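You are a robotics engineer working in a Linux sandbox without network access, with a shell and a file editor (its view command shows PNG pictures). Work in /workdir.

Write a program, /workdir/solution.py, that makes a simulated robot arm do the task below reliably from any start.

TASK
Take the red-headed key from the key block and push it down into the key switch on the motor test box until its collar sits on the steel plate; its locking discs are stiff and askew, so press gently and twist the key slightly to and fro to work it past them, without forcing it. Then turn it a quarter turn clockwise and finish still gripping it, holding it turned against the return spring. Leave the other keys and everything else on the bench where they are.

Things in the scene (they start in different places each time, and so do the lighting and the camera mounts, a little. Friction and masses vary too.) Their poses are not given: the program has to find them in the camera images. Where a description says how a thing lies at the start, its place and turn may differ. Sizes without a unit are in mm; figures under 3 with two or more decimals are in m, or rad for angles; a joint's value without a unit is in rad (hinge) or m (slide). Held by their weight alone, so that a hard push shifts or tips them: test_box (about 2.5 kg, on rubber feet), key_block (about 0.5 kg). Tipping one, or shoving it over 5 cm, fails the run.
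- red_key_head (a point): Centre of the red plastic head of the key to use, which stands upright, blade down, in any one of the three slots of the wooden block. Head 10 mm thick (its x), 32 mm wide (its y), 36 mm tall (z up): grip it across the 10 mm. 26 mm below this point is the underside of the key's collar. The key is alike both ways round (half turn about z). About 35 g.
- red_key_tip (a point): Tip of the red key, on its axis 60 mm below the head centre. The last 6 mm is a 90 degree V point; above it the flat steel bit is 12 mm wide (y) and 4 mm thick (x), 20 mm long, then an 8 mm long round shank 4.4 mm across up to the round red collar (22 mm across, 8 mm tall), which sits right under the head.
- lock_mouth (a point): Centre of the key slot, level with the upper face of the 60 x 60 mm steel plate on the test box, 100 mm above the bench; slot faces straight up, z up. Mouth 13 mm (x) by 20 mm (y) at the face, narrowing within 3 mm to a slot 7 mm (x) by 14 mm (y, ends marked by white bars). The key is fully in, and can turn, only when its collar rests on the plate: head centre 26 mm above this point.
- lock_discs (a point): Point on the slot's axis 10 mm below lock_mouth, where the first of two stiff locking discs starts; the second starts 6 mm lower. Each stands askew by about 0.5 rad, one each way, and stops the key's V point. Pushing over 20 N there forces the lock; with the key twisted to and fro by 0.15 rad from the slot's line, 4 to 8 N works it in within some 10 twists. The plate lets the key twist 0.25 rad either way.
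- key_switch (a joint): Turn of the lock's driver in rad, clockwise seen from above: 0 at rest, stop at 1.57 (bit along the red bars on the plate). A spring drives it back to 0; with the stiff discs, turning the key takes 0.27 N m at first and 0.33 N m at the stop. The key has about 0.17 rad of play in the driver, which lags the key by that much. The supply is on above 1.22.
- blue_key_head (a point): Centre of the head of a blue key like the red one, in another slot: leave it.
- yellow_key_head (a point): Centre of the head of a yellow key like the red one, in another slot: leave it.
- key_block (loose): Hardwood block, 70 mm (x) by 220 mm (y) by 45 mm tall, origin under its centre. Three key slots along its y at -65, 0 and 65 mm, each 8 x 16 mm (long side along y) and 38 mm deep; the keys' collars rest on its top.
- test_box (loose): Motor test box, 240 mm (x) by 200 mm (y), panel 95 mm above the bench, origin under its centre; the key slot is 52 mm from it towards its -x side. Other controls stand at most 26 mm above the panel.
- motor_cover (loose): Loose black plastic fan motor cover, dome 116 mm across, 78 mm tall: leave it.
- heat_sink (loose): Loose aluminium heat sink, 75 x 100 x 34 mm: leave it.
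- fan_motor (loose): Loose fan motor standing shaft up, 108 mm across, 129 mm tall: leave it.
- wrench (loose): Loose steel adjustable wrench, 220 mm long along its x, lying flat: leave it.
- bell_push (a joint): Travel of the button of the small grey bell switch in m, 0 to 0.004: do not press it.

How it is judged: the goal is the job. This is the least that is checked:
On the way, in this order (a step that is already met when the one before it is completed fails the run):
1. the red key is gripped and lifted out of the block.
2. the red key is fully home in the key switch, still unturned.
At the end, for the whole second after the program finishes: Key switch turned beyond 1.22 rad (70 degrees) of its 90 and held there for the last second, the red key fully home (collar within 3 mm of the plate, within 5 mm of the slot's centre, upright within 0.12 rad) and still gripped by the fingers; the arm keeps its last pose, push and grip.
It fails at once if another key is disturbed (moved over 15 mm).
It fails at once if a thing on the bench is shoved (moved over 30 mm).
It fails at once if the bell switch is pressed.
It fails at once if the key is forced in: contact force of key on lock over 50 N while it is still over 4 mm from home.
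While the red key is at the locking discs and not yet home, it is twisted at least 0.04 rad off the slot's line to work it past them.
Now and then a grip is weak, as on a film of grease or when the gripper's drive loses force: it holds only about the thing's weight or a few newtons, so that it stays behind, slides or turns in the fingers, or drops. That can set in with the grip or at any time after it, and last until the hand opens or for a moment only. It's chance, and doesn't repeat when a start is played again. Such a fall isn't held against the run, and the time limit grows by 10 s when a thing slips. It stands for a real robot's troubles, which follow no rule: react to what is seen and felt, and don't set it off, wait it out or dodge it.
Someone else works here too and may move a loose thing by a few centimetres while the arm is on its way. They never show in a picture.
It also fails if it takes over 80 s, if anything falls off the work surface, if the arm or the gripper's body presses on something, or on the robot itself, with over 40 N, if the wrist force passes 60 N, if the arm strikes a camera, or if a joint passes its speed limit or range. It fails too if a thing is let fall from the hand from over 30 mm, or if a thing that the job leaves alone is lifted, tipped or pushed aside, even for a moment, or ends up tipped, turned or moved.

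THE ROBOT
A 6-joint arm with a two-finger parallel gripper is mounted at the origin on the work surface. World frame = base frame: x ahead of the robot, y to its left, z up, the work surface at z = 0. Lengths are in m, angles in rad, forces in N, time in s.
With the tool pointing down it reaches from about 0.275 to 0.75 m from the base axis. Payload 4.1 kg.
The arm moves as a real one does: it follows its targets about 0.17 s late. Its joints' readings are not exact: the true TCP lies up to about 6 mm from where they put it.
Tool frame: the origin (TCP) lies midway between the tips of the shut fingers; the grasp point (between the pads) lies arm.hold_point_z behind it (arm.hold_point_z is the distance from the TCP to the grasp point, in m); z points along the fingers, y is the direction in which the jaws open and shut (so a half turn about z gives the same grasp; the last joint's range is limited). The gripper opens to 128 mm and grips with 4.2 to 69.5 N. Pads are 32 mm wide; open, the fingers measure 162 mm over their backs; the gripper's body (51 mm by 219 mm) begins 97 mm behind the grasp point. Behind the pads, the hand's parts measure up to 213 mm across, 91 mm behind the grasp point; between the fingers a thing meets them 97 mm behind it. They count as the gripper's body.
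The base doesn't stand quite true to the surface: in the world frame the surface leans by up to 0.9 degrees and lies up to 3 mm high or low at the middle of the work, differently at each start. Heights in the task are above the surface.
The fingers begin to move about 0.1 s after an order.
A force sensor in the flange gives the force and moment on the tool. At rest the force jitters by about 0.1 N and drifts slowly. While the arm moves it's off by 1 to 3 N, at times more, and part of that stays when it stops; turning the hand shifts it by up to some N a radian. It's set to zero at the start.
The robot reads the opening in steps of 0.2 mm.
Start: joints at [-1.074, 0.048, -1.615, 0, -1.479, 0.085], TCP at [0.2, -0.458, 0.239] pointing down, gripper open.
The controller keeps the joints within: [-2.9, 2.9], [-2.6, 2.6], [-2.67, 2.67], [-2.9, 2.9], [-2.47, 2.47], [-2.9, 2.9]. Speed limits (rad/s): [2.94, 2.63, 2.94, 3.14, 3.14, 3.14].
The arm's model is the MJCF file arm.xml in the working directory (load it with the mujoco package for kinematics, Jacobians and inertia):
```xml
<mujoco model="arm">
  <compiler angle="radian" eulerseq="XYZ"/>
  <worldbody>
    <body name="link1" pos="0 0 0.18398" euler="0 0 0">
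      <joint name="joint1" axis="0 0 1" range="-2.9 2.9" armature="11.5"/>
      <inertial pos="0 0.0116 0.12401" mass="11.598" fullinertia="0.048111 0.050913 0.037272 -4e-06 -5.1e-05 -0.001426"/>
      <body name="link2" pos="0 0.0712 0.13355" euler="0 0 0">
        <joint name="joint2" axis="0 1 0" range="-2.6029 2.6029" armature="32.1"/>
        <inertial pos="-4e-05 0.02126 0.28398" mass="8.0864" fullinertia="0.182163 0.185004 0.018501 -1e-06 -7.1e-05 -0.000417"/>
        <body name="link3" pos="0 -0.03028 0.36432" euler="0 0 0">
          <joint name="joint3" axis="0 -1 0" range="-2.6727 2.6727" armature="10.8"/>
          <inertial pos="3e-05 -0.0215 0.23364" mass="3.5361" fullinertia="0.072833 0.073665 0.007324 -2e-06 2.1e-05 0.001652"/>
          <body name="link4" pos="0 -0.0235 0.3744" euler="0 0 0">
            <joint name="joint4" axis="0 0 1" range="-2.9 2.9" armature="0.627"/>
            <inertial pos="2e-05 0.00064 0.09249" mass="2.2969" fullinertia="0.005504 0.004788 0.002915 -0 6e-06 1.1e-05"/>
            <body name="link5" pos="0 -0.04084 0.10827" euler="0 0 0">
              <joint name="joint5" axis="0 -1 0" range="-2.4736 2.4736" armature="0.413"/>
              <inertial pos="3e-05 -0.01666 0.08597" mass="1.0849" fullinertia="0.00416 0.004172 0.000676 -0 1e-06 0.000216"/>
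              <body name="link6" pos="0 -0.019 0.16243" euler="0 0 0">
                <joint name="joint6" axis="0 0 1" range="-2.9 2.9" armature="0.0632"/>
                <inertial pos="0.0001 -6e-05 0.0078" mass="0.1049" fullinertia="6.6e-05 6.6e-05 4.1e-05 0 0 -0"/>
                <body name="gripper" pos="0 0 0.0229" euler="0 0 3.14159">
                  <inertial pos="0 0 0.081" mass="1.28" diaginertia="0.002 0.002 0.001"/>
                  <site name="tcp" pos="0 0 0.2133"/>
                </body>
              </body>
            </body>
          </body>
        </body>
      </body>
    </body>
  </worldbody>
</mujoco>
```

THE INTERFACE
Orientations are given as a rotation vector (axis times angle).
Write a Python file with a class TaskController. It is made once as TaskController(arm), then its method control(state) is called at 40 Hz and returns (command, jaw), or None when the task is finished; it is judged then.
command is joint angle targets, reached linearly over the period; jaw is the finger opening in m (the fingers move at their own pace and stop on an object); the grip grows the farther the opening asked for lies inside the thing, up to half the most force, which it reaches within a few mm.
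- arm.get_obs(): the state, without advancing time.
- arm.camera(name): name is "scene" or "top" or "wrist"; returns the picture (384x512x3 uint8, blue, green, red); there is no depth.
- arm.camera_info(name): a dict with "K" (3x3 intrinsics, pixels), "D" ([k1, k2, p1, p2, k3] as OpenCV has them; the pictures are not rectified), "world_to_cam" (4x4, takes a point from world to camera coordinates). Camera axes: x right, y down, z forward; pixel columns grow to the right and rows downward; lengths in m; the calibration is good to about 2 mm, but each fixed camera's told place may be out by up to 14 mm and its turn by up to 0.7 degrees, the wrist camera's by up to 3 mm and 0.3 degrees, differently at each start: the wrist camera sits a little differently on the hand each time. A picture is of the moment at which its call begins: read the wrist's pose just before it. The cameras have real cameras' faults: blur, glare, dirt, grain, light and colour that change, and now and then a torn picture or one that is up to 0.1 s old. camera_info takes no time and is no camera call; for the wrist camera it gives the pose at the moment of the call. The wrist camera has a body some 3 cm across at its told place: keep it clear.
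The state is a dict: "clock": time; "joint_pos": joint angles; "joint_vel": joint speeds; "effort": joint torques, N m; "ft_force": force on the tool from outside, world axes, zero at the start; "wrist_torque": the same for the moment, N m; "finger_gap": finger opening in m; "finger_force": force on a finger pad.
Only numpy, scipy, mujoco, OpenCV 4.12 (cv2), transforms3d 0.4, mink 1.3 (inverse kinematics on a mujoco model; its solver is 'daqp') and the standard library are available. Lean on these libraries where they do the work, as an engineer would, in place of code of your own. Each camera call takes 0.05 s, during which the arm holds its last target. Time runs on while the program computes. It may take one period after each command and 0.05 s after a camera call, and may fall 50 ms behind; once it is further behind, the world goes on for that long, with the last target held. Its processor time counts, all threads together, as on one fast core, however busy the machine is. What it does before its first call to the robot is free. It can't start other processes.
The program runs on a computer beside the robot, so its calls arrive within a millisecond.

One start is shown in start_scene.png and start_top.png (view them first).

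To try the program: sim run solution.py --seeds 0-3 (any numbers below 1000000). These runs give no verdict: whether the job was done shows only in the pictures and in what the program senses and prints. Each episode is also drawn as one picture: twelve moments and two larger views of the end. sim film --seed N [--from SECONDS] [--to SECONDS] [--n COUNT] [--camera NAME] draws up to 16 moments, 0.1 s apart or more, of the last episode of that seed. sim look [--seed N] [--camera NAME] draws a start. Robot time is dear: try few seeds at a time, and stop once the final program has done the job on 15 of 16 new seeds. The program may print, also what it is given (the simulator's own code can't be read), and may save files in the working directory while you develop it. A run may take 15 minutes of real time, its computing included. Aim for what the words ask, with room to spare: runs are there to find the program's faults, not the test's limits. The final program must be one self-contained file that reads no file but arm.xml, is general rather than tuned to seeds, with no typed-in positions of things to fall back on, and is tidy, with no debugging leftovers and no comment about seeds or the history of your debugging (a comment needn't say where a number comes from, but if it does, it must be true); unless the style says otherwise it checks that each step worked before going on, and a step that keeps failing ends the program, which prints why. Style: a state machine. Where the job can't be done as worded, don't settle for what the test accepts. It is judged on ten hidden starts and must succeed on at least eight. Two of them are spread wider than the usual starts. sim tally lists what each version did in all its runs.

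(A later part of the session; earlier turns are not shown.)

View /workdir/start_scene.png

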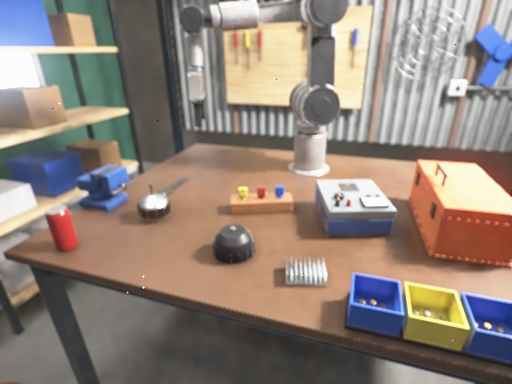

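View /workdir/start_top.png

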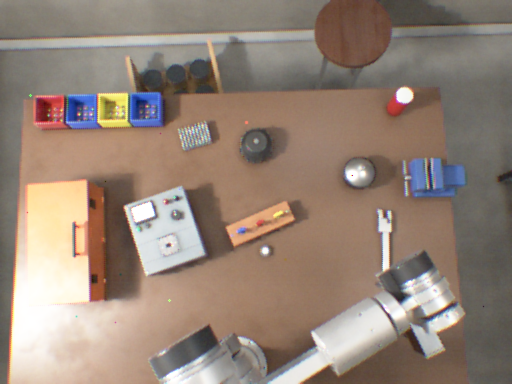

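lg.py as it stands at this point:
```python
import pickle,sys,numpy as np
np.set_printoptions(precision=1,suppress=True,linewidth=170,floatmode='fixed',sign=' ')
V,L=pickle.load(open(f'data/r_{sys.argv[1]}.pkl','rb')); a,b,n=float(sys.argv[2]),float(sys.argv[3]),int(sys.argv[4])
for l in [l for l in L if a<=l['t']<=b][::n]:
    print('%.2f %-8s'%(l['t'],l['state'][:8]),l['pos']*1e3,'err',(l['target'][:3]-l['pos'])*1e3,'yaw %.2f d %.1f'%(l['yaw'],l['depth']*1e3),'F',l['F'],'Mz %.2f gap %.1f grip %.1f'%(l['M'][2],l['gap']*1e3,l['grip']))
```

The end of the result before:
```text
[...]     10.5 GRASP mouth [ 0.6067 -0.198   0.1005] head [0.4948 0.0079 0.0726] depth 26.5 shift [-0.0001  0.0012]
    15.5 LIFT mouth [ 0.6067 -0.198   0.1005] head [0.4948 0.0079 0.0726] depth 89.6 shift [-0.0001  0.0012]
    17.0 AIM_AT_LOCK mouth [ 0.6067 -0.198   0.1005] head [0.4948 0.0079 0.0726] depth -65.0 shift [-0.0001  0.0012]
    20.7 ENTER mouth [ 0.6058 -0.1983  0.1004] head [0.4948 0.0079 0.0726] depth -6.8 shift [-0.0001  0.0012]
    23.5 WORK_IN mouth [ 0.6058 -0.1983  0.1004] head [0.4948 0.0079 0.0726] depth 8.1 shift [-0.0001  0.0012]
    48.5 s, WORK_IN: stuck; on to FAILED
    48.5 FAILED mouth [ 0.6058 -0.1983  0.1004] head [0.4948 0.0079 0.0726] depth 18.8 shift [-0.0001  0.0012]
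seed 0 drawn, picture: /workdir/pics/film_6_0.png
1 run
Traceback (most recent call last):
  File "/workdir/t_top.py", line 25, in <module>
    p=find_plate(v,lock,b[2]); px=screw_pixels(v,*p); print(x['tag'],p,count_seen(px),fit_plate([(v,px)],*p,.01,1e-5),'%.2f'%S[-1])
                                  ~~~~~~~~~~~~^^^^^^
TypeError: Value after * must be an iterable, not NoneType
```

```bash
cd /workdir; python3 lg.py 20280 12 16.2 6; python3 lg.py 20280 21.5 31 4;python3 lg.py 20280 31 46 24;  python3 lg.py 20280 46 48.5 3
```

View /workdir/pics/film_6_0.png

```text
12.02 GRASP    [ 495.2    7.9   63.1] err [-0.4 -0.1 -0.4] yaw 1.83 d 79.4 F [ 0.4  0.2  0.1] Mz -0.00 gap 15.1 grip 0.0
12.17 GRASP    [ 495.0    7.9   62.9] err [-0.2 -0.0 -0.3] yaw 1.83 d 79.5 F [ 0.4  0.1  0.0] Mz -0.00 gap 14.2 grip 0.0
12.32 GRASP    [ 494.9    7.9   62.9] err [-0.1 -0.0 -0.2] yaw 1.83 d 79.6 F [ 0.3 -0.1  0.1] Mz -0.00 gap 13.9 grip 0.0
12.47 GRASP    [ 495.0    7.9   62.9] err [-0.2 -0.0 -0.4] yaw 1.83 d 79.6 F [ 0.0  0.0  0.0] Mz 0.00 gap 13.9 grip 0.0
12.62 GRASP    [ 495.0    7.9   62.7] err [-0.1 -0.1 -1.0] yaw 1.83 d 79.7 F [-0.1  0.1  0.0] Mz -0.00 gap 13.9 grip 0.0
12.77 GRASP    [ 494.9    7.9   62.0] err [-0.1 -0.0 -1.0] yaw 1.83 d 80.4 F [-0.1 -0.0  0.1] Mz -0.00 gap 13.9 grip 0.0
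12.92 GRASP    [ 494.8    7.9   61.2] err [ 0.0 -0.0 -0.9] yaw 1.83 d 81.3 F [-0.1 -0.1  0.1] Mz -0.01 gap 13.9 grip 0.0
13.07 GRASP    [ 494.8    7.9   60.4] err [ 0.0  0.0 -0.9] yaw 1.83 d 82.1 F [ 0.3 -0.1  0.3] Mz 0.00 gap 13.9 grip 0.0
13.22 GRASP    [ 494.8    7.9   59.7] err [-0.0 -0.0 -0.9] yaw 1.83 d 82.7 F [-0.0  0.0  0.4] Mz -0.00 gap 13.9 grip 0.0
13.37 GRASP    [ 494.8    7.9   58.9] err [ 0.0 -0.0 -0.9] yaw 1.83 d 83.5 F [-0.2 -0.2  0.3] Mz 0.00 gap 13.9 grip 0.0
13.52 GRASP    [ 494.8    7.9   58.2] err [-0.0 -0.0 -0.9] yaw 1.83 d 84.2 F [-0.6  0.2  0.3] Mz 0.00 gap 13.9 grip 0.0
13.67 GRASP    [ 494.8    7.9   57.4] err [ 0.0  0.0 -0.9] yaw 1.83 d 85.0 F [-0.3 -0.1  0.1] Mz -0.01 gap 13.9 grip 0.0
13.82 GRASP    [ 494.8    7.9   56.7] err [-0.0 -0.0 -1.0] yaw 1.83 d 85.7 F [-0.3 -0.2  0.3] Mz -0.00 gap 13.9 grip 0.0
13.97 GRASP    [ 494.9    7.9   56.0] err [-0.1 -0.0 -1.0] yaw 1.83 d 86.5 F [-0.6 -0.1  0.3] Mz -0.01 gap 13.9 grip 0.0
14.12 GRASP    [ 494.8    7.9   55.2] err [ 0.0 -0.0 -0.9] yaw 1.83 d 87.3 F [-0.3  0.0  0.4] Mz -0.01 gap 13.9 grip 0.0
14.27 GRASP    [ 494.8    7.9   54.4] err [ 0.0 -0.0 -0.9] yaw 1.83 d 88.0 F [-0.5 -0.1  0.4] Mz -0.01 gap 13.9 grip 0.0
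14.42 GRASP    [ 494.8    7.9   53.7] err [-0.0 -0.0 -0.9] yaw 1.83 d 88.8 F [-0.4  0.1  0.4] Mz -0.00 gap 13.9 grip 0.0
14.57 GRASP    [ 494.9    7.9   53.0] err [-0.0 -0.0 -1.0] yaw 1.83 d 89.5 F [-0.4 -0.2  0.7] Mz -0.01 gap 13.9 grip 0.2
14.72 GRASP    [ 494.9    7.9   52.6] err [-0.1 -0.0  0.6] yaw 1.83 d 89.8 F [-1.7  0.4  9.3] Mz -0.01 gap 13.9 grip 4.7
14.87 GRASP    [ 494.9    7.9   52.6] err [-0.1 -0.0  0.5] yaw 1.83 d 89.8 F [-1.9  0.5  9.8] Mz 0.00 gap 13.9 grip 4.6
15.02 GRASP    [ 494.9    7.9   52.7] err [-0.1 -0.0  0.5] yaw 1.83 d 89.8 F [-1.3  0.5  7.9] Mz 0.00 gap 13.9 grip 3.6
15.17 GRASP    [ 494.9    7.8   52.8] err [-0.1  0.0  0.4] yaw 1.83 d 89.7 F [-1.1  0.1  6.0] Mz -0.02 gap 10.0 grip 65.3
15.32 GRASP    [ 495.0    7.9   52.8] err [-0.1  0.0  0.4] yaw 1.83 d 89.7 F [-1.2 -0.1  4.9] Mz -0.01 gap 10.0 grip 65.4
15.47 GRASP    [ 494.9    7.9   52.8] err [-0.1  0.0  0.4] yaw 1.83 d 89.7 F [-0.6 -0.2  3.4] Mz -0.01 gap 10.0 grip 65.3
15.77 LIFT     [ 494.8    7.9   53.0] err [ 0.0  0.0  0.8] yaw 1.83 d 89.4 F [-0.1 -0.2 -0.1] Mz -0.00 gap 10.0 grip 65.2
15.92 LIFT     [ 494.3    7.8   53.4] err [ 0.6  0.1  8.0] yaw 1.83 d 89.1 F [-0.1  0.1 -0.4] Mz -0.01 gap 10.0 grip 65.2
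16.07 LIFT     [ 493.1    7.7   58.4] err [  1.7   0.2  21.9] yaw 1.83 d 84.0 F [ 0.7 -0.2 -1.4] Mz 0.00 gap 10.0 grip 65.2
21.52 ENTER    [ 605.8 -198.2  144.4] err [-0.1 -0.1 -1.0] yaw 1.87 d -2.0 F [-0.6  0.3  0.2] Mz 0.01 gap 10.0 grip 65.2
21.62 ENTER    [ 605.8 -198.1  143.9] err [-0.1 -0.1 -0.9] yaw 1.87 d -1.4 F [-0.2  0.4 -0.0] Mz 0.00 gap 10.0 grip 65.2
21.72 ENTER    [ 605.8 -198.1  143.4] err [-0.1 -0.1 -1.0] yaw 1.87 d -1.0 F [-0.2  0.4  0.1] Mz -0.00 gap 10.0 grip 65.2
21.82 ENTER    [ 605.8 -198.1  142.9] err [-0.1 -0.1 -1.0] yaw 1.87 d -0.5 F [-0.1  0.7  0.2] Mz 0.00 gap 10.0 grip 65.2
21.92 ENTER    [ 605.8 -198.1  142.4] err [-0.1 -0.1 -1.0] yaw 1.87 d 0.0 F [-0.3  0.4  0.4] Mz 0.01 gap 10.0 grip 65.2
22.02 ENTER    [ 605.8 -198.1  141.9] err [-0.0 -0.1 -0.9] yaw 1.87 d 0.6 F [-0.2  0.3  0.3] Mz 0.00 gap 10.0 grip 65.2
22.12 ENTER    [ 605.8 -198.1  141.4] err [-0.0 -0.1 -0.9] yaw 1.87 d 1.1 F [-0.2  0.3  0.5] Mz -0.02 gap 10.0 grip 65.2
22.22 ENTER    [ 605.8 -198.2  140.9] err [-0.0 -0.0 -0.9] yaw 1.87 d 1.6 F [-0.3  0.3  0.2] Mz 0.00 gap 10.0 grip 65.2
22.32 ENTER    [ 605.8 -198.2  140.4] err [ 0.0 -0.0 -0.9] yaw 1.87 d 2.1 F [-0.4  0.4  0.3] Mz 0.01 gap 10.0 grip 65.2
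22.42 ENTER    [ 605.8 -198.3  139.9] err [-0.0  0.0 -1.0] yaw 1.87 d 2.5 F [-0.4  0.5  0.3] Mz -0.00 gap 10.0 grip 65.2
22.52 ENTER    [ 605.7 -198.3  139.4] err [ 0.1  0.0 -0.9] yaw 1.87 d 3.1 F [-0.4  0.5  0.2] Mz -0.00 gap 10.0 grip 65.2
22.62 ENTER    [ 605.7 -198.3  138.9] err [ 0.0  0.0 -0.9] yaw 1.87 d 3.6 F [-0.3  0.2  0.4] Mz -0.00 gap 10.0 grip 65.2
22.72 ENTER    [ 605.7 -198.3  138.4] err [ 0.0  0.0 -0.9] yaw 1.87 d 4.1 F [-0.4  0.1  0.3] Mz 0.01 gap 10.0 grip 65.2
22.82 ENTER    [ 605.8 -198.3  137.9] err [ 0.0  0.0 -0.9] yaw 1.87 d 4.6 F [-0.2  0.4  0.0] Mz -0.01 gap 10.0 grip 65.2
22.92 ENTER    [ 605.7 -198.3  137.4] err [ 0.0  0.0 -0.9] yaw 1.87 d 5.1 F [-0.0  0.6  0.3] Mz 0.00 gap 10.0 grip 65.2
23.02 ENTER    [ 605.8 -198.2  136.9] err [-0.0 -0.0 -1.0] yaw 1.87 d 5.5 F [-0.5  0.2  0.3] Mz -0.01 gap 10.0 grip 65.2
23.12 ENTER    [ 605.7 -198.2  136.3] err [ 0.0 -0.1 -0.9] yaw 1.87 d 6.1 F [-0.4  0.0  0.3] Mz -0.01 gap 10.0 grip 65.2
23.22 ENTER    [ 605.8 -198.2  135.9] err [-0.0 -0.0 -0.9] yaw 1.87 d 6.6 F [-0.4  0.2  0.3] Mz 0.00 gap 10.0 grip 65.2
23.32 ENTER    [ 605.8 -198.2  135.4] err [-0.0 -0.1 -0.9] yaw 1.87 d 7.1 F [-0.3  0.3  0.2] Mz 0.00 gap 10.0 grip 65.2
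23.42 ENTER    [ 605.7 -198.2  134.9] err [ 0.0 -0.0 -0.9] yaw 1.87 d 7.6 F [-0.4  0.3  0.3] Mz -0.00 gap 10.0 grip 65.2
23.52 WORK_IN  [ 605.7 -198.2  134.4] err [ 0.0 -0.0 -1.0] yaw 1.87 d 8.1 F [-0.4  0.4  0.3] Mz 0.01 gap 10.0 grip 65.2
23.62 WORK_IN  [ 605.8 -198.2  133.9] err [-0.0 -0.0 -0.9] yaw 1.87 d 8.6 F [-0.1  0.1  0.2] Mz 0.00 gap 10.0 grip 65.2
23.72 WORK_IN  [ 605.8 -198.2  133.3] err [-0.0 -0.0 -0.8] yaw 1.90 d 9.1 F [-1.1  0.1  0.4] Mz -0.01 gap 10.0 grip 65.2
23.82 WORK_IN  [ 605.7 -198.2  132.9] err [ 0.0 -0.0 -0.7] yaw 1.95 d 9.6 F [-0.2  0.4  0.4] Mz 0.01 gap 10.0 grip 65.2
23.92 WORK_IN  [ 605.7 -198.3  132.5] err [ 0.0  0.0 -0.7] yaw 1.99 d 10.0 F [-0.4  0.2  0.0] Mz 0.01 gap 10.0 grip 65.2
24.02 WORK_IN  [ 605.8 -198.2  132.1] err [-0.0 -0.1 -0.7] yaw 2.00 d 10.3 F [-0.4  0.4 -0.1] Mz 0.01 gap 10.0 grip 65.2
24.12 WORK_IN  [ 605.7 -198.2  131.7] err [ 0.0 -0.0 -0.7] yaw 1.97 d 10.8 F [-0.4  0.5 -0.0] Mz 0.00 gap 10.0 grip 65.2
24.22 WORK_IN  [ 605.8 -198.3  131.3] err [-0.0  0.0 -0.8] yaw 1.92 d 11.1 F [-0.3  0.3  0.5] Mz -0.00 gap 10.0 grip 65.2
24.32 WORK_IN  [ 605.8 -198.2  130.9] err [-0.0 -0.0 -0.8] yaw 1.85 d 11.5 F [-0.3  0.0  0.4] Mz 0.01 gap 10.0 grip 65.2
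24.42 WORK_IN  [ 605.7 -198.2  130.5] err [ 0.0 -0.0 -0.7] yaw 1.79 d 12.0 F [-0.7  0.2  0.5] Mz -0.00 gap 10.0 grip 65.2
24.52 WORK_IN  [ 605.8 -198.2  130.1] err [-0.0 -0.0 -0.7] yaw 1.75 d 12.4 F [-0.6  0.0  0.4] Mz 0.00 gap 10.0 grip 65.3
24.62 WORK_IN  [ 605.8 -198.2  129.7] err [-0.1 -0.0 -0.8] yaw 1.73 d 12.7 F [-0.0  0.7  0.6] Mz -0.00 gap 10.0 grip 65.3
24.72 WORK_IN  [ 605.8 -198.2  129.3] err [-0.0 -0.0 -0.8] yaw 1.76 d 13.1 F [-0.8  0.4  0.3] Mz -0.01 gap 10.0 grip 65.2
24.82 WORK_IN  [ 605.7 -198.2  128.9] err [ 0.0 -0.0 -0.8] yaw 1.81 d 13.5 F [-0.9 -0.0  0.0] Mz -0.00 gap 10.0 grip 65.2
24.92 WORK_IN  [ 605.7 -198.2  128.5] err [ 0.0 -0.1 -0.7] yaw 1.88 d 14.0 F [-0.4  0.3  0.0] Mz -0.00 gap 10.0 grip 65.2
25.02 WORK_IN  [ 605.7 -198.2  128.1] err [ 0.0 -0.0 -0.8] yaw 1.94 d 14.3 F [-0.5  0.1  0.3] Mz 0.02 gap 10.0 grip 65.3
25.12 WORK_IN  [ 605.8 -198.2  127.7] err [-0.1 -0.0 -0.7] yaw 1.99 d 14.8 F [ 0.2  0.6  0.2] Mz 0.00 gap 10.0 grip 65.3
25.22 WORK_IN  [ 605.9 -198.2  127.4] err [-0.2 -0.1 -0.8] yaw 2.00 d 15.1 F [ 0.4  0.6  0.4] Mz 0.01 gap 10.0 grip 65.3
25.32 WORK_IN  [ 605.8 -198.2  127.0] err [-0.1 -0.0 -0.8] yaw 1.97 d 15.5 F [ 0.3  0.5  0.8] Mz 0.00 gap 10.0 grip 65.3
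25.42 WORK_IN  [ 606.0 -198.2  126.6] err [-0.2 -0.0 -0.9] yaw 1.92 d 15.8 F [ 0.6  1.1  1.2] Mz 0.01 gap 10.0 grip 65.3
25.52 WORK_IN  [ 606.0 -198.3  126.3] err [-0.3  0.1 -1.0] yaw 1.85 d 16.1 F [ 1.2  1.4  1.4] Mz 0.01 gap 10.0 grip 65.3
25.62 WORK_IN  [ 606.2 -198.3  125.9] err [-0.4  0.0 -0.8] yaw 1.79 d 16.5 F [ 1.6  1.3  1.8] Mz 0.00 gap 10.0 grip 65.3
25.72 WORK_IN  [ 606.3 -198.3  125.8] err [-0.5  0.1 -0.7] yaw 1.75 d 16.7 F [ 0.9  2.0  2.9] Mz 0.01 gap 10.0 grip 65.3
25.82 WORK_IN  [ 606.3 -198.3  125.6] err [-0.5  0.1 -0.6] yaw 1.73 d 16.8 F [ 1.4  1.9  3.5] Mz -0.00 gap 10.0 grip 65.4
25.92 WORK_IN  [ 606.2 -198.3  125.4] err [-0.4  0.2 -0.5] yaw 1.76 d 17.0 F [ 1.8  2.4  3.7] Mz 0.00 gap 10.0 grip 65.4
26.02 WORK_IN  [ 606.2 -198.2  125.3] err [-0.3  0.1 -0.4] yaw 1.81 d 17.2 F [ 1.5  2.4  3.9] Mz 0.00 gap 10.0 grip 65.4
26.12 WORK_IN  [ 606.1 -198.1  125.1] err [-0.2  0.1 -0.4] yaw 1.88 d 17.3 F [ 1.7  2.2  3.4] Mz 0.02 gap 10.0 grip 65.4
26.22 WORK_IN  [ 606.1 -198.1  125.0] err [-0.2  0.1 -0.3] yaw 1.94 d 17.5 F [ 1.3  2.7  2.1] Mz 0.01 gap 10.0 grip 65.3
26.32 WORK_IN  [ 606.0 -198.1  124.9] err [-0.1  0.2 -0.3] yaw 1.99 d 17.6 F [ 1.6  2.7  1.9] Mz 0.01 gap 10.0 grip 65.3
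26.42 WORK_IN  [ 606.0 -198.1  124.7] err [-0.1  0.3 -0.3] yaw 2.00 d 17.7 F [ 1.9  2.4  2.3] Mz 0.02 gap 10.0 grip 65.3
26.52 WORK_IN  [ 606.1 -198.1  124.6] err [-0.1  0.3 -0.3] yaw 1.97 d 17.8 F [ 2.3  2.8  2.7] Mz 0.02 gap 10.0 grip 65.3
26.62 WORK_IN  [ 606.2 -198.1  124.6] err [-0.2  0.4 -0.3] yaw 1.92 d 17.9 F [ 2.0  2.1  3.0] Mz 0.02 gap 10.0 grip 65.4
26.72 WORK_IN  [ 606.3 -198.0  124.5] err [-0.2  0.4 -0.4] yaw 1.85 d 17.9 F [ 2.3  2.2  3.6] Mz 0.02 gap 10.0 grip 65.4
26.82 WORK_IN  [ 606.3 -198.0  124.5] err [-0.2  0.4 -0.4] yaw 1.79 d 18.0 F [ 1.9  1.5  4.3] Mz 0.03 gap 10.0 grip 65.4
26.92 WORK_IN  [ 606.3 -198.0  124.5] err [-0.2  0.4 -0.4] yaw 1.75 d 18.0 F [ 1.5  1.8  5.2] Mz 0.03 gap 10.0 grip 65.4
27.02 WORK_IN  [ 606.3 -197.9  124.4] err [-0.2  0.4 -0.4] yaw 1.73 d 18.0 F [ 1.5  1.4  6.0] Mz 0.03 gap 10.0 grip 65.4
27.12 WORK_IN  [ 606.4 -197.9  124.4] err [-0.2  0.3 -0.4] yaw 1.76 d 18.0 F [ 1.9  1.2  5.8] Mz 0.03 gap 10.0 grip 65.4
27.22 WORK_IN  [ 606.3 -197.9  124.4] err [-0.2  0.3 -0.3] yaw 1.81 d 18.1 F [ 0.9  1.4  6.1] Mz 0.01 gap 10.0 grip 65.4
27.32 WORK_IN  [ 606.3 -197.9  124.3] err [-0.1  0.4 -0.3] yaw 1.88 d 18.1 F [ 1.3  1.8  4.4] Mz 0.03 gap 10.0 grip 65.4
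27.42 WORK_IN  [ 606.3 -197.8  124.2] err [-0.1  0.3 -0.2] yaw 1.94 d 18.3 F [ 0.8  1.7  3.5] Mz 0.02 gap 10.0 grip 65.4
27.52 WORK_IN  [ 606.2 -197.8  124.1] err [-0.0  0.3 -0.2] yaw 1.98 d 18.3 F [ 1.1  2.0  3.4] Mz 0.02 gap 10.0 grip 65.4
27.62 WORK_IN  [ 606.2 -197.7  124.0] err [ 0.1  0.3 -0.2] yaw 2.00 d 18.5 F [ 1.1  1.5  3.0] Mz 0.02 gap 10.0 grip 65.3
27.72 WORK_IN  [ 606.2 -197.6  123.9] err [ 0.1  0.2 -0.2] yaw 1.97 d 18.6 F [ 1.0  0.8  2.9] Mz 0.02 gap 10.0 grip 65.3
27.82 WORK_IN  [ 606.2 -197.5  123.9] err [ 0.1  0.1 -0.2] yaw 1.92 d 18.6 F [ 0.8  0.8  4.0] Mz 0.04 gap 10.0 grip 65.4
27.92 WORK_IN  [ 606.1 -197.5  123.9] err [ 0.1  0.1 -0.3] yaw 1.85 d 18.6 F [ 0.7  0.3  5.0] Mz 0.04 gap 10.0 grip 65.4
28.02 WORK_IN  [ 606.2 -197.5  123.9] err [ 0.1  0.1 -0.3] yaw 1.79 d 18.6 F [ 0.4  0.6  6.2] Mz 0.04 gap 10.0 grip 65.4
28.12 WORK_IN  [ 606.2 -197.5  123.9] err [-0.0  0.1 -0.3] yaw 1.75 d 18.6 F [ 0.5  0.9  7.3] Mz 0.04 gap 10.0 grip 65.4
28.22 WORK_IN  [ 606.2 -197.6  123.9] err [ 0.0  0.2 -0.3] yaw 1.73 d 18.5 F [ 0.1  1.1  7.6] Mz 0.05 gap 10.0 grip 65.4
28.32 WORK_IN  [ 606.2 -197.6  123.9] err [ 0.0  0.2 -0.2] yaw 1.76 d 18.6 F [-0.1  1.3  7.3] Mz 0.04 gap 10.0 grip 65.5
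28.42 WORK_IN  [ 606.2 -197.6  123.9] err [ 0.0  0.2 -0.1] yaw 1.81 d 18.6 F [-0.1  1.1  7.4] Mz 0.02 gap 10.0 grip 65.4
28.52 WORK_IN  [ 606.2 -197.6  123.9] err [ 0.0  0.1 -0.1] yaw 1.88 d 18.6 F [-0.0  0.5  5.8] Mz 0.02 gap 10.0 grip 65.4
28.62 WORK_IN  [ 606.2 -197.5  123.8] err [ 0.0  0.1 -0.1] yaw 1.94 d 18.6 F [ 0.3  0.9  4.3] Mz 0.02 gap 10.0 grip 65.4
28.72 WORK_IN  [ 606.2 -197.5  123.8] err [ 0.1  0.1 -0.1] yaw 1.98 d 18.7 F [ 0.6  1.2  3.8] Mz 0.03 gap 10.0 grip 65.4
28.82 WORK_IN  [ 606.1 -197.5  123.6] err [ 0.2  0.1 -0.1] yaw 2.00 d 18.8 F [ 0.9  0.9  2.3] Mz 0.03 gap 10.0 grip 65.3
28.92 WORK_IN  [ 606.1 -197.4  123.6] err [ 0.1  0.0 -0.1] yaw 1.97 d 18.9 F [ 0.6  0.5  3.4] Mz 0.04 gap 10.0 grip 65.3
29.02 WORK_IN  [ 606.1 -197.4  123.6] err [ 0.1  0.0 -0.2] yaw 1.92 d 18.9 F [ 0.9  0.8  4.2] Mz 0.04 gap 10.0 grip 65.3
29.12 WORK_IN  [ 606.1 -197.4  123.5] err [ 0.1 -0.0 -0.2] yaw 1.85 d 18.9 F [ 0.7  0.4  4.7] Mz 0.05 gap 10.0 grip 65.4
29.22 WORK_IN  [ 606.2 -197.5  123.6] err [ 0.0  0.1 -0.2] yaw 1.79 d 18.8 F [-0.4  0.9 10.5] Mz 0.05 gap 10.0 grip 65.6
29.32 WORK_IN  [ 606.2 -197.5  123.7] err [ 0.0  0.1 -0.1] yaw 1.75 d 18.8 F [-0.0  1.0 11.5] Mz 0.06 gap 10.0 grip 65.6
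29.42 WORK_IN  [ 606.2 -197.5  123.6] err [ 0.0  0.1  0.1] yaw 1.73 d 18.8 F [  0.3   1.2  11.8] Mz 0.05 gap 10.0 grip 65.6
29.52 WORK_IN  [ 606.2 -197.5  123.7] err [ 0.1  0.1  0.3] yaw 1.76 d 18.8 F [-0.0  1.7 11.7] Mz 0.03 gap 10.0 grip 65.6
29.62 WORK_IN  [ 606.2 -197.5  123.7] err [ 0.0  0.2  0.4] yaw 1.81 d 18.8 F [-0.3  1.3 10.1] Mz 0.02 gap 10.0 grip 65.5
29.72 WORK_IN  [ 606.2 -197.5  123.7] err [ 0.0  0.2  0.5] yaw 1.88 d 18.8 F [ 0.4  0.9  8.0] Mz 0.04 gap 10.0 grip 65.5
29.82 WORK_IN  [ 606.1 -197.5  123.6] err [ 0.1  0.1  0.5] yaw 1.94 d 18.9 F [ 0.4  1.4  3.8] Mz 0.03 gap 10.0 grip 65.3
29.92 WORK_IN  [ 606.1 -197.4  123.6] err [ 0.1  0.1  0.5] yaw 1.98 d 18.9 F [ 0.2  1.0  2.1] Mz 0.02 gap 10.0 grip 65.3
30.02 WORK_IN  [ 606.2 -197.4  123.6] err [ 0.1  0.1  0.3] yaw 2.00 d 18.8 F [ 0.1  1.0  2.1] Mz 0.02 gap 10.0 grip 65.3
30.12 WORK_IN  [ 606.1 -197.4  123.6] err [ 0.1  0.1  0.2] yaw 1.97 d 18.9 F [ 0.3  0.2  2.3] Mz 0.02 gap 10.0 grip 65.3
30.22 WORK_IN  [ 606.2 -197.4  123.6] err [ 0.1  0.1  0.1] yaw 1.92 d 18.9 F [ 0.2  0.3  2.8] Mz 0.04 gap 10.0 grip 65.3
30.32 WORK_IN  [ 606.2 -197.4  123.6] err [ 0.1  0.1  0.0] yaw 1.85 d 18.9 F [ 0.2  0.7  3.8] Mz 0.05 gap 10.0 grip 65.6
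30.42 WORK_IN  [ 606.2 -197.4  123.7] err [ 0.1  0.0  0.0] yaw 1.79 d 18.8 F [-0.1  0.8  9.6] Mz 0.06 gap 10.0 grip 65.5
30.52 WORK_IN  [ 606.2 -197.4  123.7] err [ 0.0  0.1  0.1] yaw 1.75 d 18.7 F [  0.3   0.7  10.5] Mz 0.06 gap 10.0 grip 65.5
30.62 WORK_IN  [ 606.2 -197.5  123.7] err [ 0.0  0.1  0.2] yaw 1.73 d 18.7 F [-0.6  1.0 10.8] Mz 0.05 gap 10.0 grip 65.5
30.72 WORK_IN  [ 606.2 -197.4  123.8] err [ 0.0  0.1  0.3] yaw 1.76 d 18.7 F [-1.0  1.1 10.3] Mz 0.04 gap 10.0 grip 65.5
30.82 WORK_IN  [ 606.2 -197.4  123.8] err [ 0.0  0.1  0.4] yaw 1.81 d 18.7 F [-0.4  0.9  9.2] Mz 0.03 gap 10.0 grip 65.5
30.92 WORK_IN  [ 606.2 -197.4  123.8] err [ 0.0  0.1  0.5] yaw 1.88 d 18.7 F [-0.2  0.4  7.6] Mz 0.03 gap 10.0 grip 65.4
31.02 WORK_IN  [ 606.1 -197.4  123.7] err [ 0.1  0.1  0.6] yaw 1.94 d 18.7 F [ 0.2  0.8  5.6] Mz 0.03 gap 10.0 grip 65.3
31.62 WORK_IN  [ 606.1 -197.3  123.8] err [ 0.1  0.0 -0.1] yaw 1.79 d 18.7 F [-0.2  0.3  8.1] Mz 0.05 gap 10.0 grip 65.5
32.22 WORK_IN  [ 606.1 -197.3  123.8] err [ 0.1  0.0  0.3] yaw 1.94 d 18.7 F [-0.2  0.6  5.7] Mz 0.02 gap 10.0 grip 65.4
32.82 WORK_IN  [ 606.1 -197.4  123.8] err [ 0.1  0.1 -0.2] yaw 1.79 d 18.7 F [-0.1  0.3  7.9] Mz 0.05 gap 10.0 grip 65.4
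33.42 WORK_IN  [ 606.1 -197.3  123.8] err [ 0.1  0.0  0.0] yaw 1.94 d 18.7 F [-0.3  0.4  5.1] Mz 0.02 gap 10.0 grip 65.4
34.02 WORK_IN  [ 606.2 -197.4  123.8] err [ 0.0  0.1 -0.6] yaw 1.79 d 18.6 F [-0.5 -0.1  6.8] Mz 0.04 gap 10.0 grip 65.4
34.62 WORK_IN  [ 606.2 -197.4  123.8] err [ 0.1  0.1 -0.4] yaw 1.94 d 18.7 F [-0.7  0.2  4.9] Mz 0.01 gap 10.0 grip 65.4
35.22 WORK_IN  [ 606.3 -197.4  123.6] err [-0.0  0.1 -0.6] yaw 1.79 d 18.8 F [-1.3  0.4 10.5] Mz 0.05 gap 10.0 grip 65.5
35.82 WORK_IN  [ 606.2 -197.4  123.6] err [ 0.0  0.1  0.2] yaw 1.94 d 18.9 F [-0.3  0.2  4.1] Mz 0.02 gap 10.0 grip 65.3
36.42 WORK_IN  [ 606.2 -197.4  123.7] err [-0.0  0.1 -0.3] yaw 1.79 d 18.7 F [-1.3  0.5  9.1] Mz 0.05 gap 10.0 grip 65.5
37.02 WORK_IN  [ 606.3 -197.4  123.7] err [-0.1  0.1  0.2] yaw 1.94 d 18.7 F [-0.0  0.0  5.6] Mz 0.02 gap 10.0 grip 65.4
37.62 WORK_IN  [ 606.2 -197.4  123.7] err [-0.0  0.1 -0.3] yaw 1.79 d 18.7 F [-0.5 -0.2  7.3] Mz 0.05 gap 10.0 grip 65.4
38.22 WORK_IN  [ 606.2 -197.4  123.8] err [-0.0  0.1  0.1] yaw 1.94 d 18.7 F [-0.2 -0.3  5.6] Mz 0.03 gap 10.0 grip 65.4
38.82 WORK_IN  [ 606.2 -197.4  123.8] err [-0.0  0.1 -0.4] yaw 1.79 d 18.7 F [-0.1 -0.1  7.1] Mz 0.05 gap 10.0 grip 65.4
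39.42 WORK_IN  [ 606.2 -197.4  123.8] err [-0.0  0.1 -0.1] yaw 1.94 d 18.7 F [-0.5  0.2  5.3] Mz 0.01 gap 10.0 grip 65.4
40.02 WORK_IN  [ 606.2 -197.4  123.8] err [-0.0  0.1 -0.7] yaw 1.79 d 18.6 F [-0.3  0.0  6.7] Mz 0.05 gap 10.0 grip 65.4
40.62 WORK_IN  [ 606.2 -197.4  123.8] err [-0.0  0.1 -0.4] yaw 1.94 d 18.7 F [-0.2  0.3  4.9] Mz 0.01 gap 10.0 grip 65.4
41.22 WORK_IN  [ 606.2 -197.3  123.7] err [-0.0  0.0 -0.7] yaw 1.79 d 18.7 F [-0.6  0.1  8.3] Mz 0.05 gap 10.0 grip 65.5
41.82 WORK_IN  [ 606.2 -197.4  123.6] err [ 0.0  0.1 -0.0] yaw 1.94 d 18.9 F [-0.5  0.1  4.2] Mz 0.02 gap 10.0 grip 65.3
42.42 WORK_IN  [ 606.2 -197.4  123.7] err [-0.1  0.1 -0.6] yaw 1.79 d 18.7 F [-0.7  0.3  8.7] Mz 0.04 gap 10.0 grip 65.5
43.02 WORK_IN  [ 606.2 -197.4  123.6] err [-0.0  0.1  0.0] yaw 1.94 d 18.8 F [-0.1  0.6  4.2] Mz 0.01 gap 10.0 grip 65.3
43.62 WORK_IN  [ 606.2 -197.4  123.7] err [-0.0  0.1 -0.5] yaw 1.79 d 18.8 F [-0.4  0.3  8.5] Mz 0.05 gap 10.0 grip 65.5
44.22 WORK_IN  [ 606.2 -197.4  123.7] err [-0.0  0.1  0.0] yaw 1.94 d 18.8 F [ 0.3  0.3  5.0] Mz 0.02 gap 10.0 grip 65.3
44.82 WORK_IN  [ 606.3 -197.4  123.7] err [-0.1  0.1 -0.5] yaw 1.79 d 18.7 F [-0.7  0.1  8.0] Mz 0.05 gap 10.0 grip 65.4
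45.42 WORK_IN  [ 606.3 -197.4  123.7] err [-0.1  0.1 -0.0] yaw 1.94 d 18.7 F [-0.4 -0.2  5.3] Mz 0.02 gap 10.0 grip 65.4
46.02 WORK_IN  [ 606.3 -197.4  123.8] err [-0.1  0.1 -0.6] yaw 1.79 d 18.7 F [-0.8 -0.2  7.6] Mz 0.05 gap 10.0 grip 65.4
46.09 WORK_IN  [ 606.3 -197.4  123.8] err [-0.1  0.1 -0.5] yaw 1.75 d 18.7 F [-0.7 -0.5  8.7] Mz 0.05 gap 10.0 grip 65.4
46.17 WORK_IN  [ 606.3 -197.4  123.8] err [-0.1  0.1 -0.5] yaw 1.74 d 18.7 F [-1.2 -0.2  9.8] Mz 0.03 gap 10.0 grip 65.5
46.24 WORK_IN  [ 606.3 -197.4  123.8] err [-0.1  0.1 -0.4] yaw 1.74 d 18.7 F [-1.2 -0.3  9.8] Mz 0.06 gap 10.0 grip 65.5
46.32 WORK_IN  [ 606.3 -197.4  123.7] err [-0.1  0.1 -0.3] yaw 1.76 d 18.7 F [-1.1 -0.3  9.2] Mz 0.04 gap 10.0 grip 65.5
46.39 WORK_IN  [ 606.3 -197.4  123.8] err [-0.1  0.1 -0.3] yaw 1.79 d 18.7 F [-1.4  0.1  8.5] Mz 0.03 gap 10.0 grip 65.5
46.47 WORK_IN  [ 606.3 -197.4  123.8] err [-0.1  0.1 -0.2] yaw 1.84 d 18.7 F [-0.2  0.2  7.4] Mz 0.03 gap 10.0 grip 65.4
46.54 WORK_IN  [ 606.3 -197.4  123.7] err [-0.1  0.1 -0.1] yaw 1.89 d 18.7 F [-0.5  0.5  6.6] Mz 0.01 gap 10.0 grip 65.4
46.62 WORK_IN  [ 606.2 -197.4  123.7] err [-0.1  0.1 -0.1] yaw 1.94 d 18.7 F [-0.2 -0.1  6.0] Mz 0.02 gap 10.0 grip 65.4
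46.69 WORK_IN  [ 606.2 -197.4  123.7] err [-0.1  0.1 -0.1] yaw 1.98 d 18.8 F [-0.4  0.2  2.3] Mz 0.02 gap 10.0 grip 65.3
46.77 WORK_IN  [ 606.2 -197.4  123.7] err [-0.1  0.1 -0.2] yaw 2.00 d 18.8 F [-0.8  0.1  1.9] Mz 0.01 gap 10.0 grip 65.3
46.84 WORK_IN  [ 606.2 -197.4  123.7] err [-0.1  0.1 -0.3] yaw 2.00 d 18.8 F [-0.2  0.4  1.9] Mz 0.03 gap 10.0 grip 65.3
46.92 WORK_IN  [ 606.2 -197.3  123.7] err [-0.1  0.0 -0.4] yaw 1.97 d 18.8 F [-0.3  0.6  2.0] Mz 0.02 gap 10.0 grip 65.3
46.99 WORK_IN  [ 606.2 -197.4  123.7] err [-0.1  0.1 -0.5] yaw 1.94 d 18.8 F [-0.5  0.5  1.8] Mz 0.03 gap 10.0 grip 65.3
47.07 WORK_IN  [ 606.2 -197.4  123.7] err [-0.1  0.1 -0.6] yaw 1.89 d 18.8 F [-0.9  0.1  3.6] Mz 0.04 gap 10.0 grip 65.4
47.14 WORK_IN  [ 606.3 -197.4  123.8] err [-0.1  0.1 -0.6] yaw 1.84 d 18.7 F [-0.9  0.5  7.5] Mz 0.05 gap 10.0 grip 65.4
47.22 WORK_IN  [ 606.3 -197.4  123.7] err [-0.1  0.1 -0.6] yaw 1.79 d 18.7 F [-0.6  0.3  7.8] Mz 0.05 gap 10.0 grip 65.4
47.29 WORK_IN  [ 606.3 -197.4  123.7] err [-0.1  0.1 -0.5] yaw 1.75 d 18.7 F [-0.9 -0.1  8.9] Mz 0.05 gap 10.0 grip 65.5
47.37 WORK_IN  [ 606.3 -197.4  123.8] err [-0.1  0.1 -0.5] yaw 1.74 d 18.7 F [-0.6 -0.4  9.7] Mz 0.05 gap 10.0 grip 65.5
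47.44 WORK_IN  [ 606.3 -197.4  123.7] err [-0.1  0.1 -0.4] yaw 1.74 d 18.7 F [-0.5 -0.4  9.9] Mz 0.05 gap 10.0 grip 65.5
47.52 WORK_IN  [ 606.3 -197.4  123.7] err [-0.1  0.1 -0.3] yaw 1.76 d 18.7 F [-0.6 -0.7  9.3] Mz 0.04 gap 10.0 grip 65.5
47.59 WORK_IN  [ 606.2 -197.4  123.7] err [-0.1  0.1 -0.2] yaw 1.79 d 18.7 F [-0.5 -0.3  9.0] Mz 0.02 gap 10.0 grip 65.5
47.67 WORK_IN  [ 606.3 -197.4  123.7] err [-0.1  0.1 -0.1] yaw 1.84 d 18.8 F [-0.5 -0.4  8.2] Mz 0.02 gap 10.0 grip 65.4
47.74 WORK_IN  [ 606.3 -197.4  123.7] err [-0.1  0.1 -0.1] yaw 1.89 d 18.7 F [-0.6  0.4  7.2] Mz 0.02 gap 10.0 grip 65.4
47.82 WORK_IN  [ 606.2 -197.4  123.7] err [-0.1  0.1 -0.1] yaw 1.94 d 18.8 F [-0.0  0.1  4.8] Mz 0.02 gap 10.0 grip 65.3
47.89 WORK_IN  [ 606.2 -197.4  123.6] err [-0.0  0.1 -0.1] yaw 1.98 d 18.8 F [ 0.4  0.5  2.1] Mz 0.01 gap 10.0 grip 65.3
47.97 WORK_IN  [ 606.2 -197.3  123.7] err [-0.1  0.0 -0.2] yaw 2.00 d 18.8 F [ 0.2  0.4  1.9] Mz 0.02 gap 10.0 grip 65.3
48.04 WORK_IN  [ 606.2 -197.3  123.6] err [-0.1  0.0 -0.3] yaw 2.00 d 18.8 F [ 0.0  0.5  1.8] Mz 0.03 gap 10.0 grip 65.3
48.12 WORK_IN  [ 606.2 -197.4  123.7] err [-0.1  0.1 -0.5] yaw 1.97 d 18.8 F [-0.3  0.4  1.5] Mz 0.03 gap 10.0 grip 65.3
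48.19 WORK_IN  [ 606.2 -197.4  123.6] err [-0.0  0.1 -0.6] yaw 1.94 d 18.8 F [-0.3  0.0  1.9] Mz 0.04 gap 10.0 grip 65.3
48.27 WORK_IN  [ 606.2 -197.4  123.6] err [-0.0  0.1 -0.6] yaw 1.89 d 18.8 F [-0.2  0.1  3.0] Mz 0.04 gap 10.0 grip 65.3
48.34 WORK_IN  [ 606.2 -197.4  123.6] err [-0.0  0.1 -0.7] yaw 1.84 d 18.8 F [-0.4  0.3  6.6] Mz 0.04 gap 10.0 grip 65.5
48.42 WORK_IN  [ 606.2 -197.4  123.7] err [-0.1  0.1 -0.7] yaw 1.79 d 18.8 F [-0.1  0.4  8.8] Mz 0.05 gap 10.0 grip 65.5
48.49 WORK_IN  [ 606.2 -197.4  123.7] err [-0.1  0.1 -0.6] yaw 1.75 d 18.8 F [-0.2  0.3  9.8] Mz 0.05 gap 10.0 grip 65.5
```

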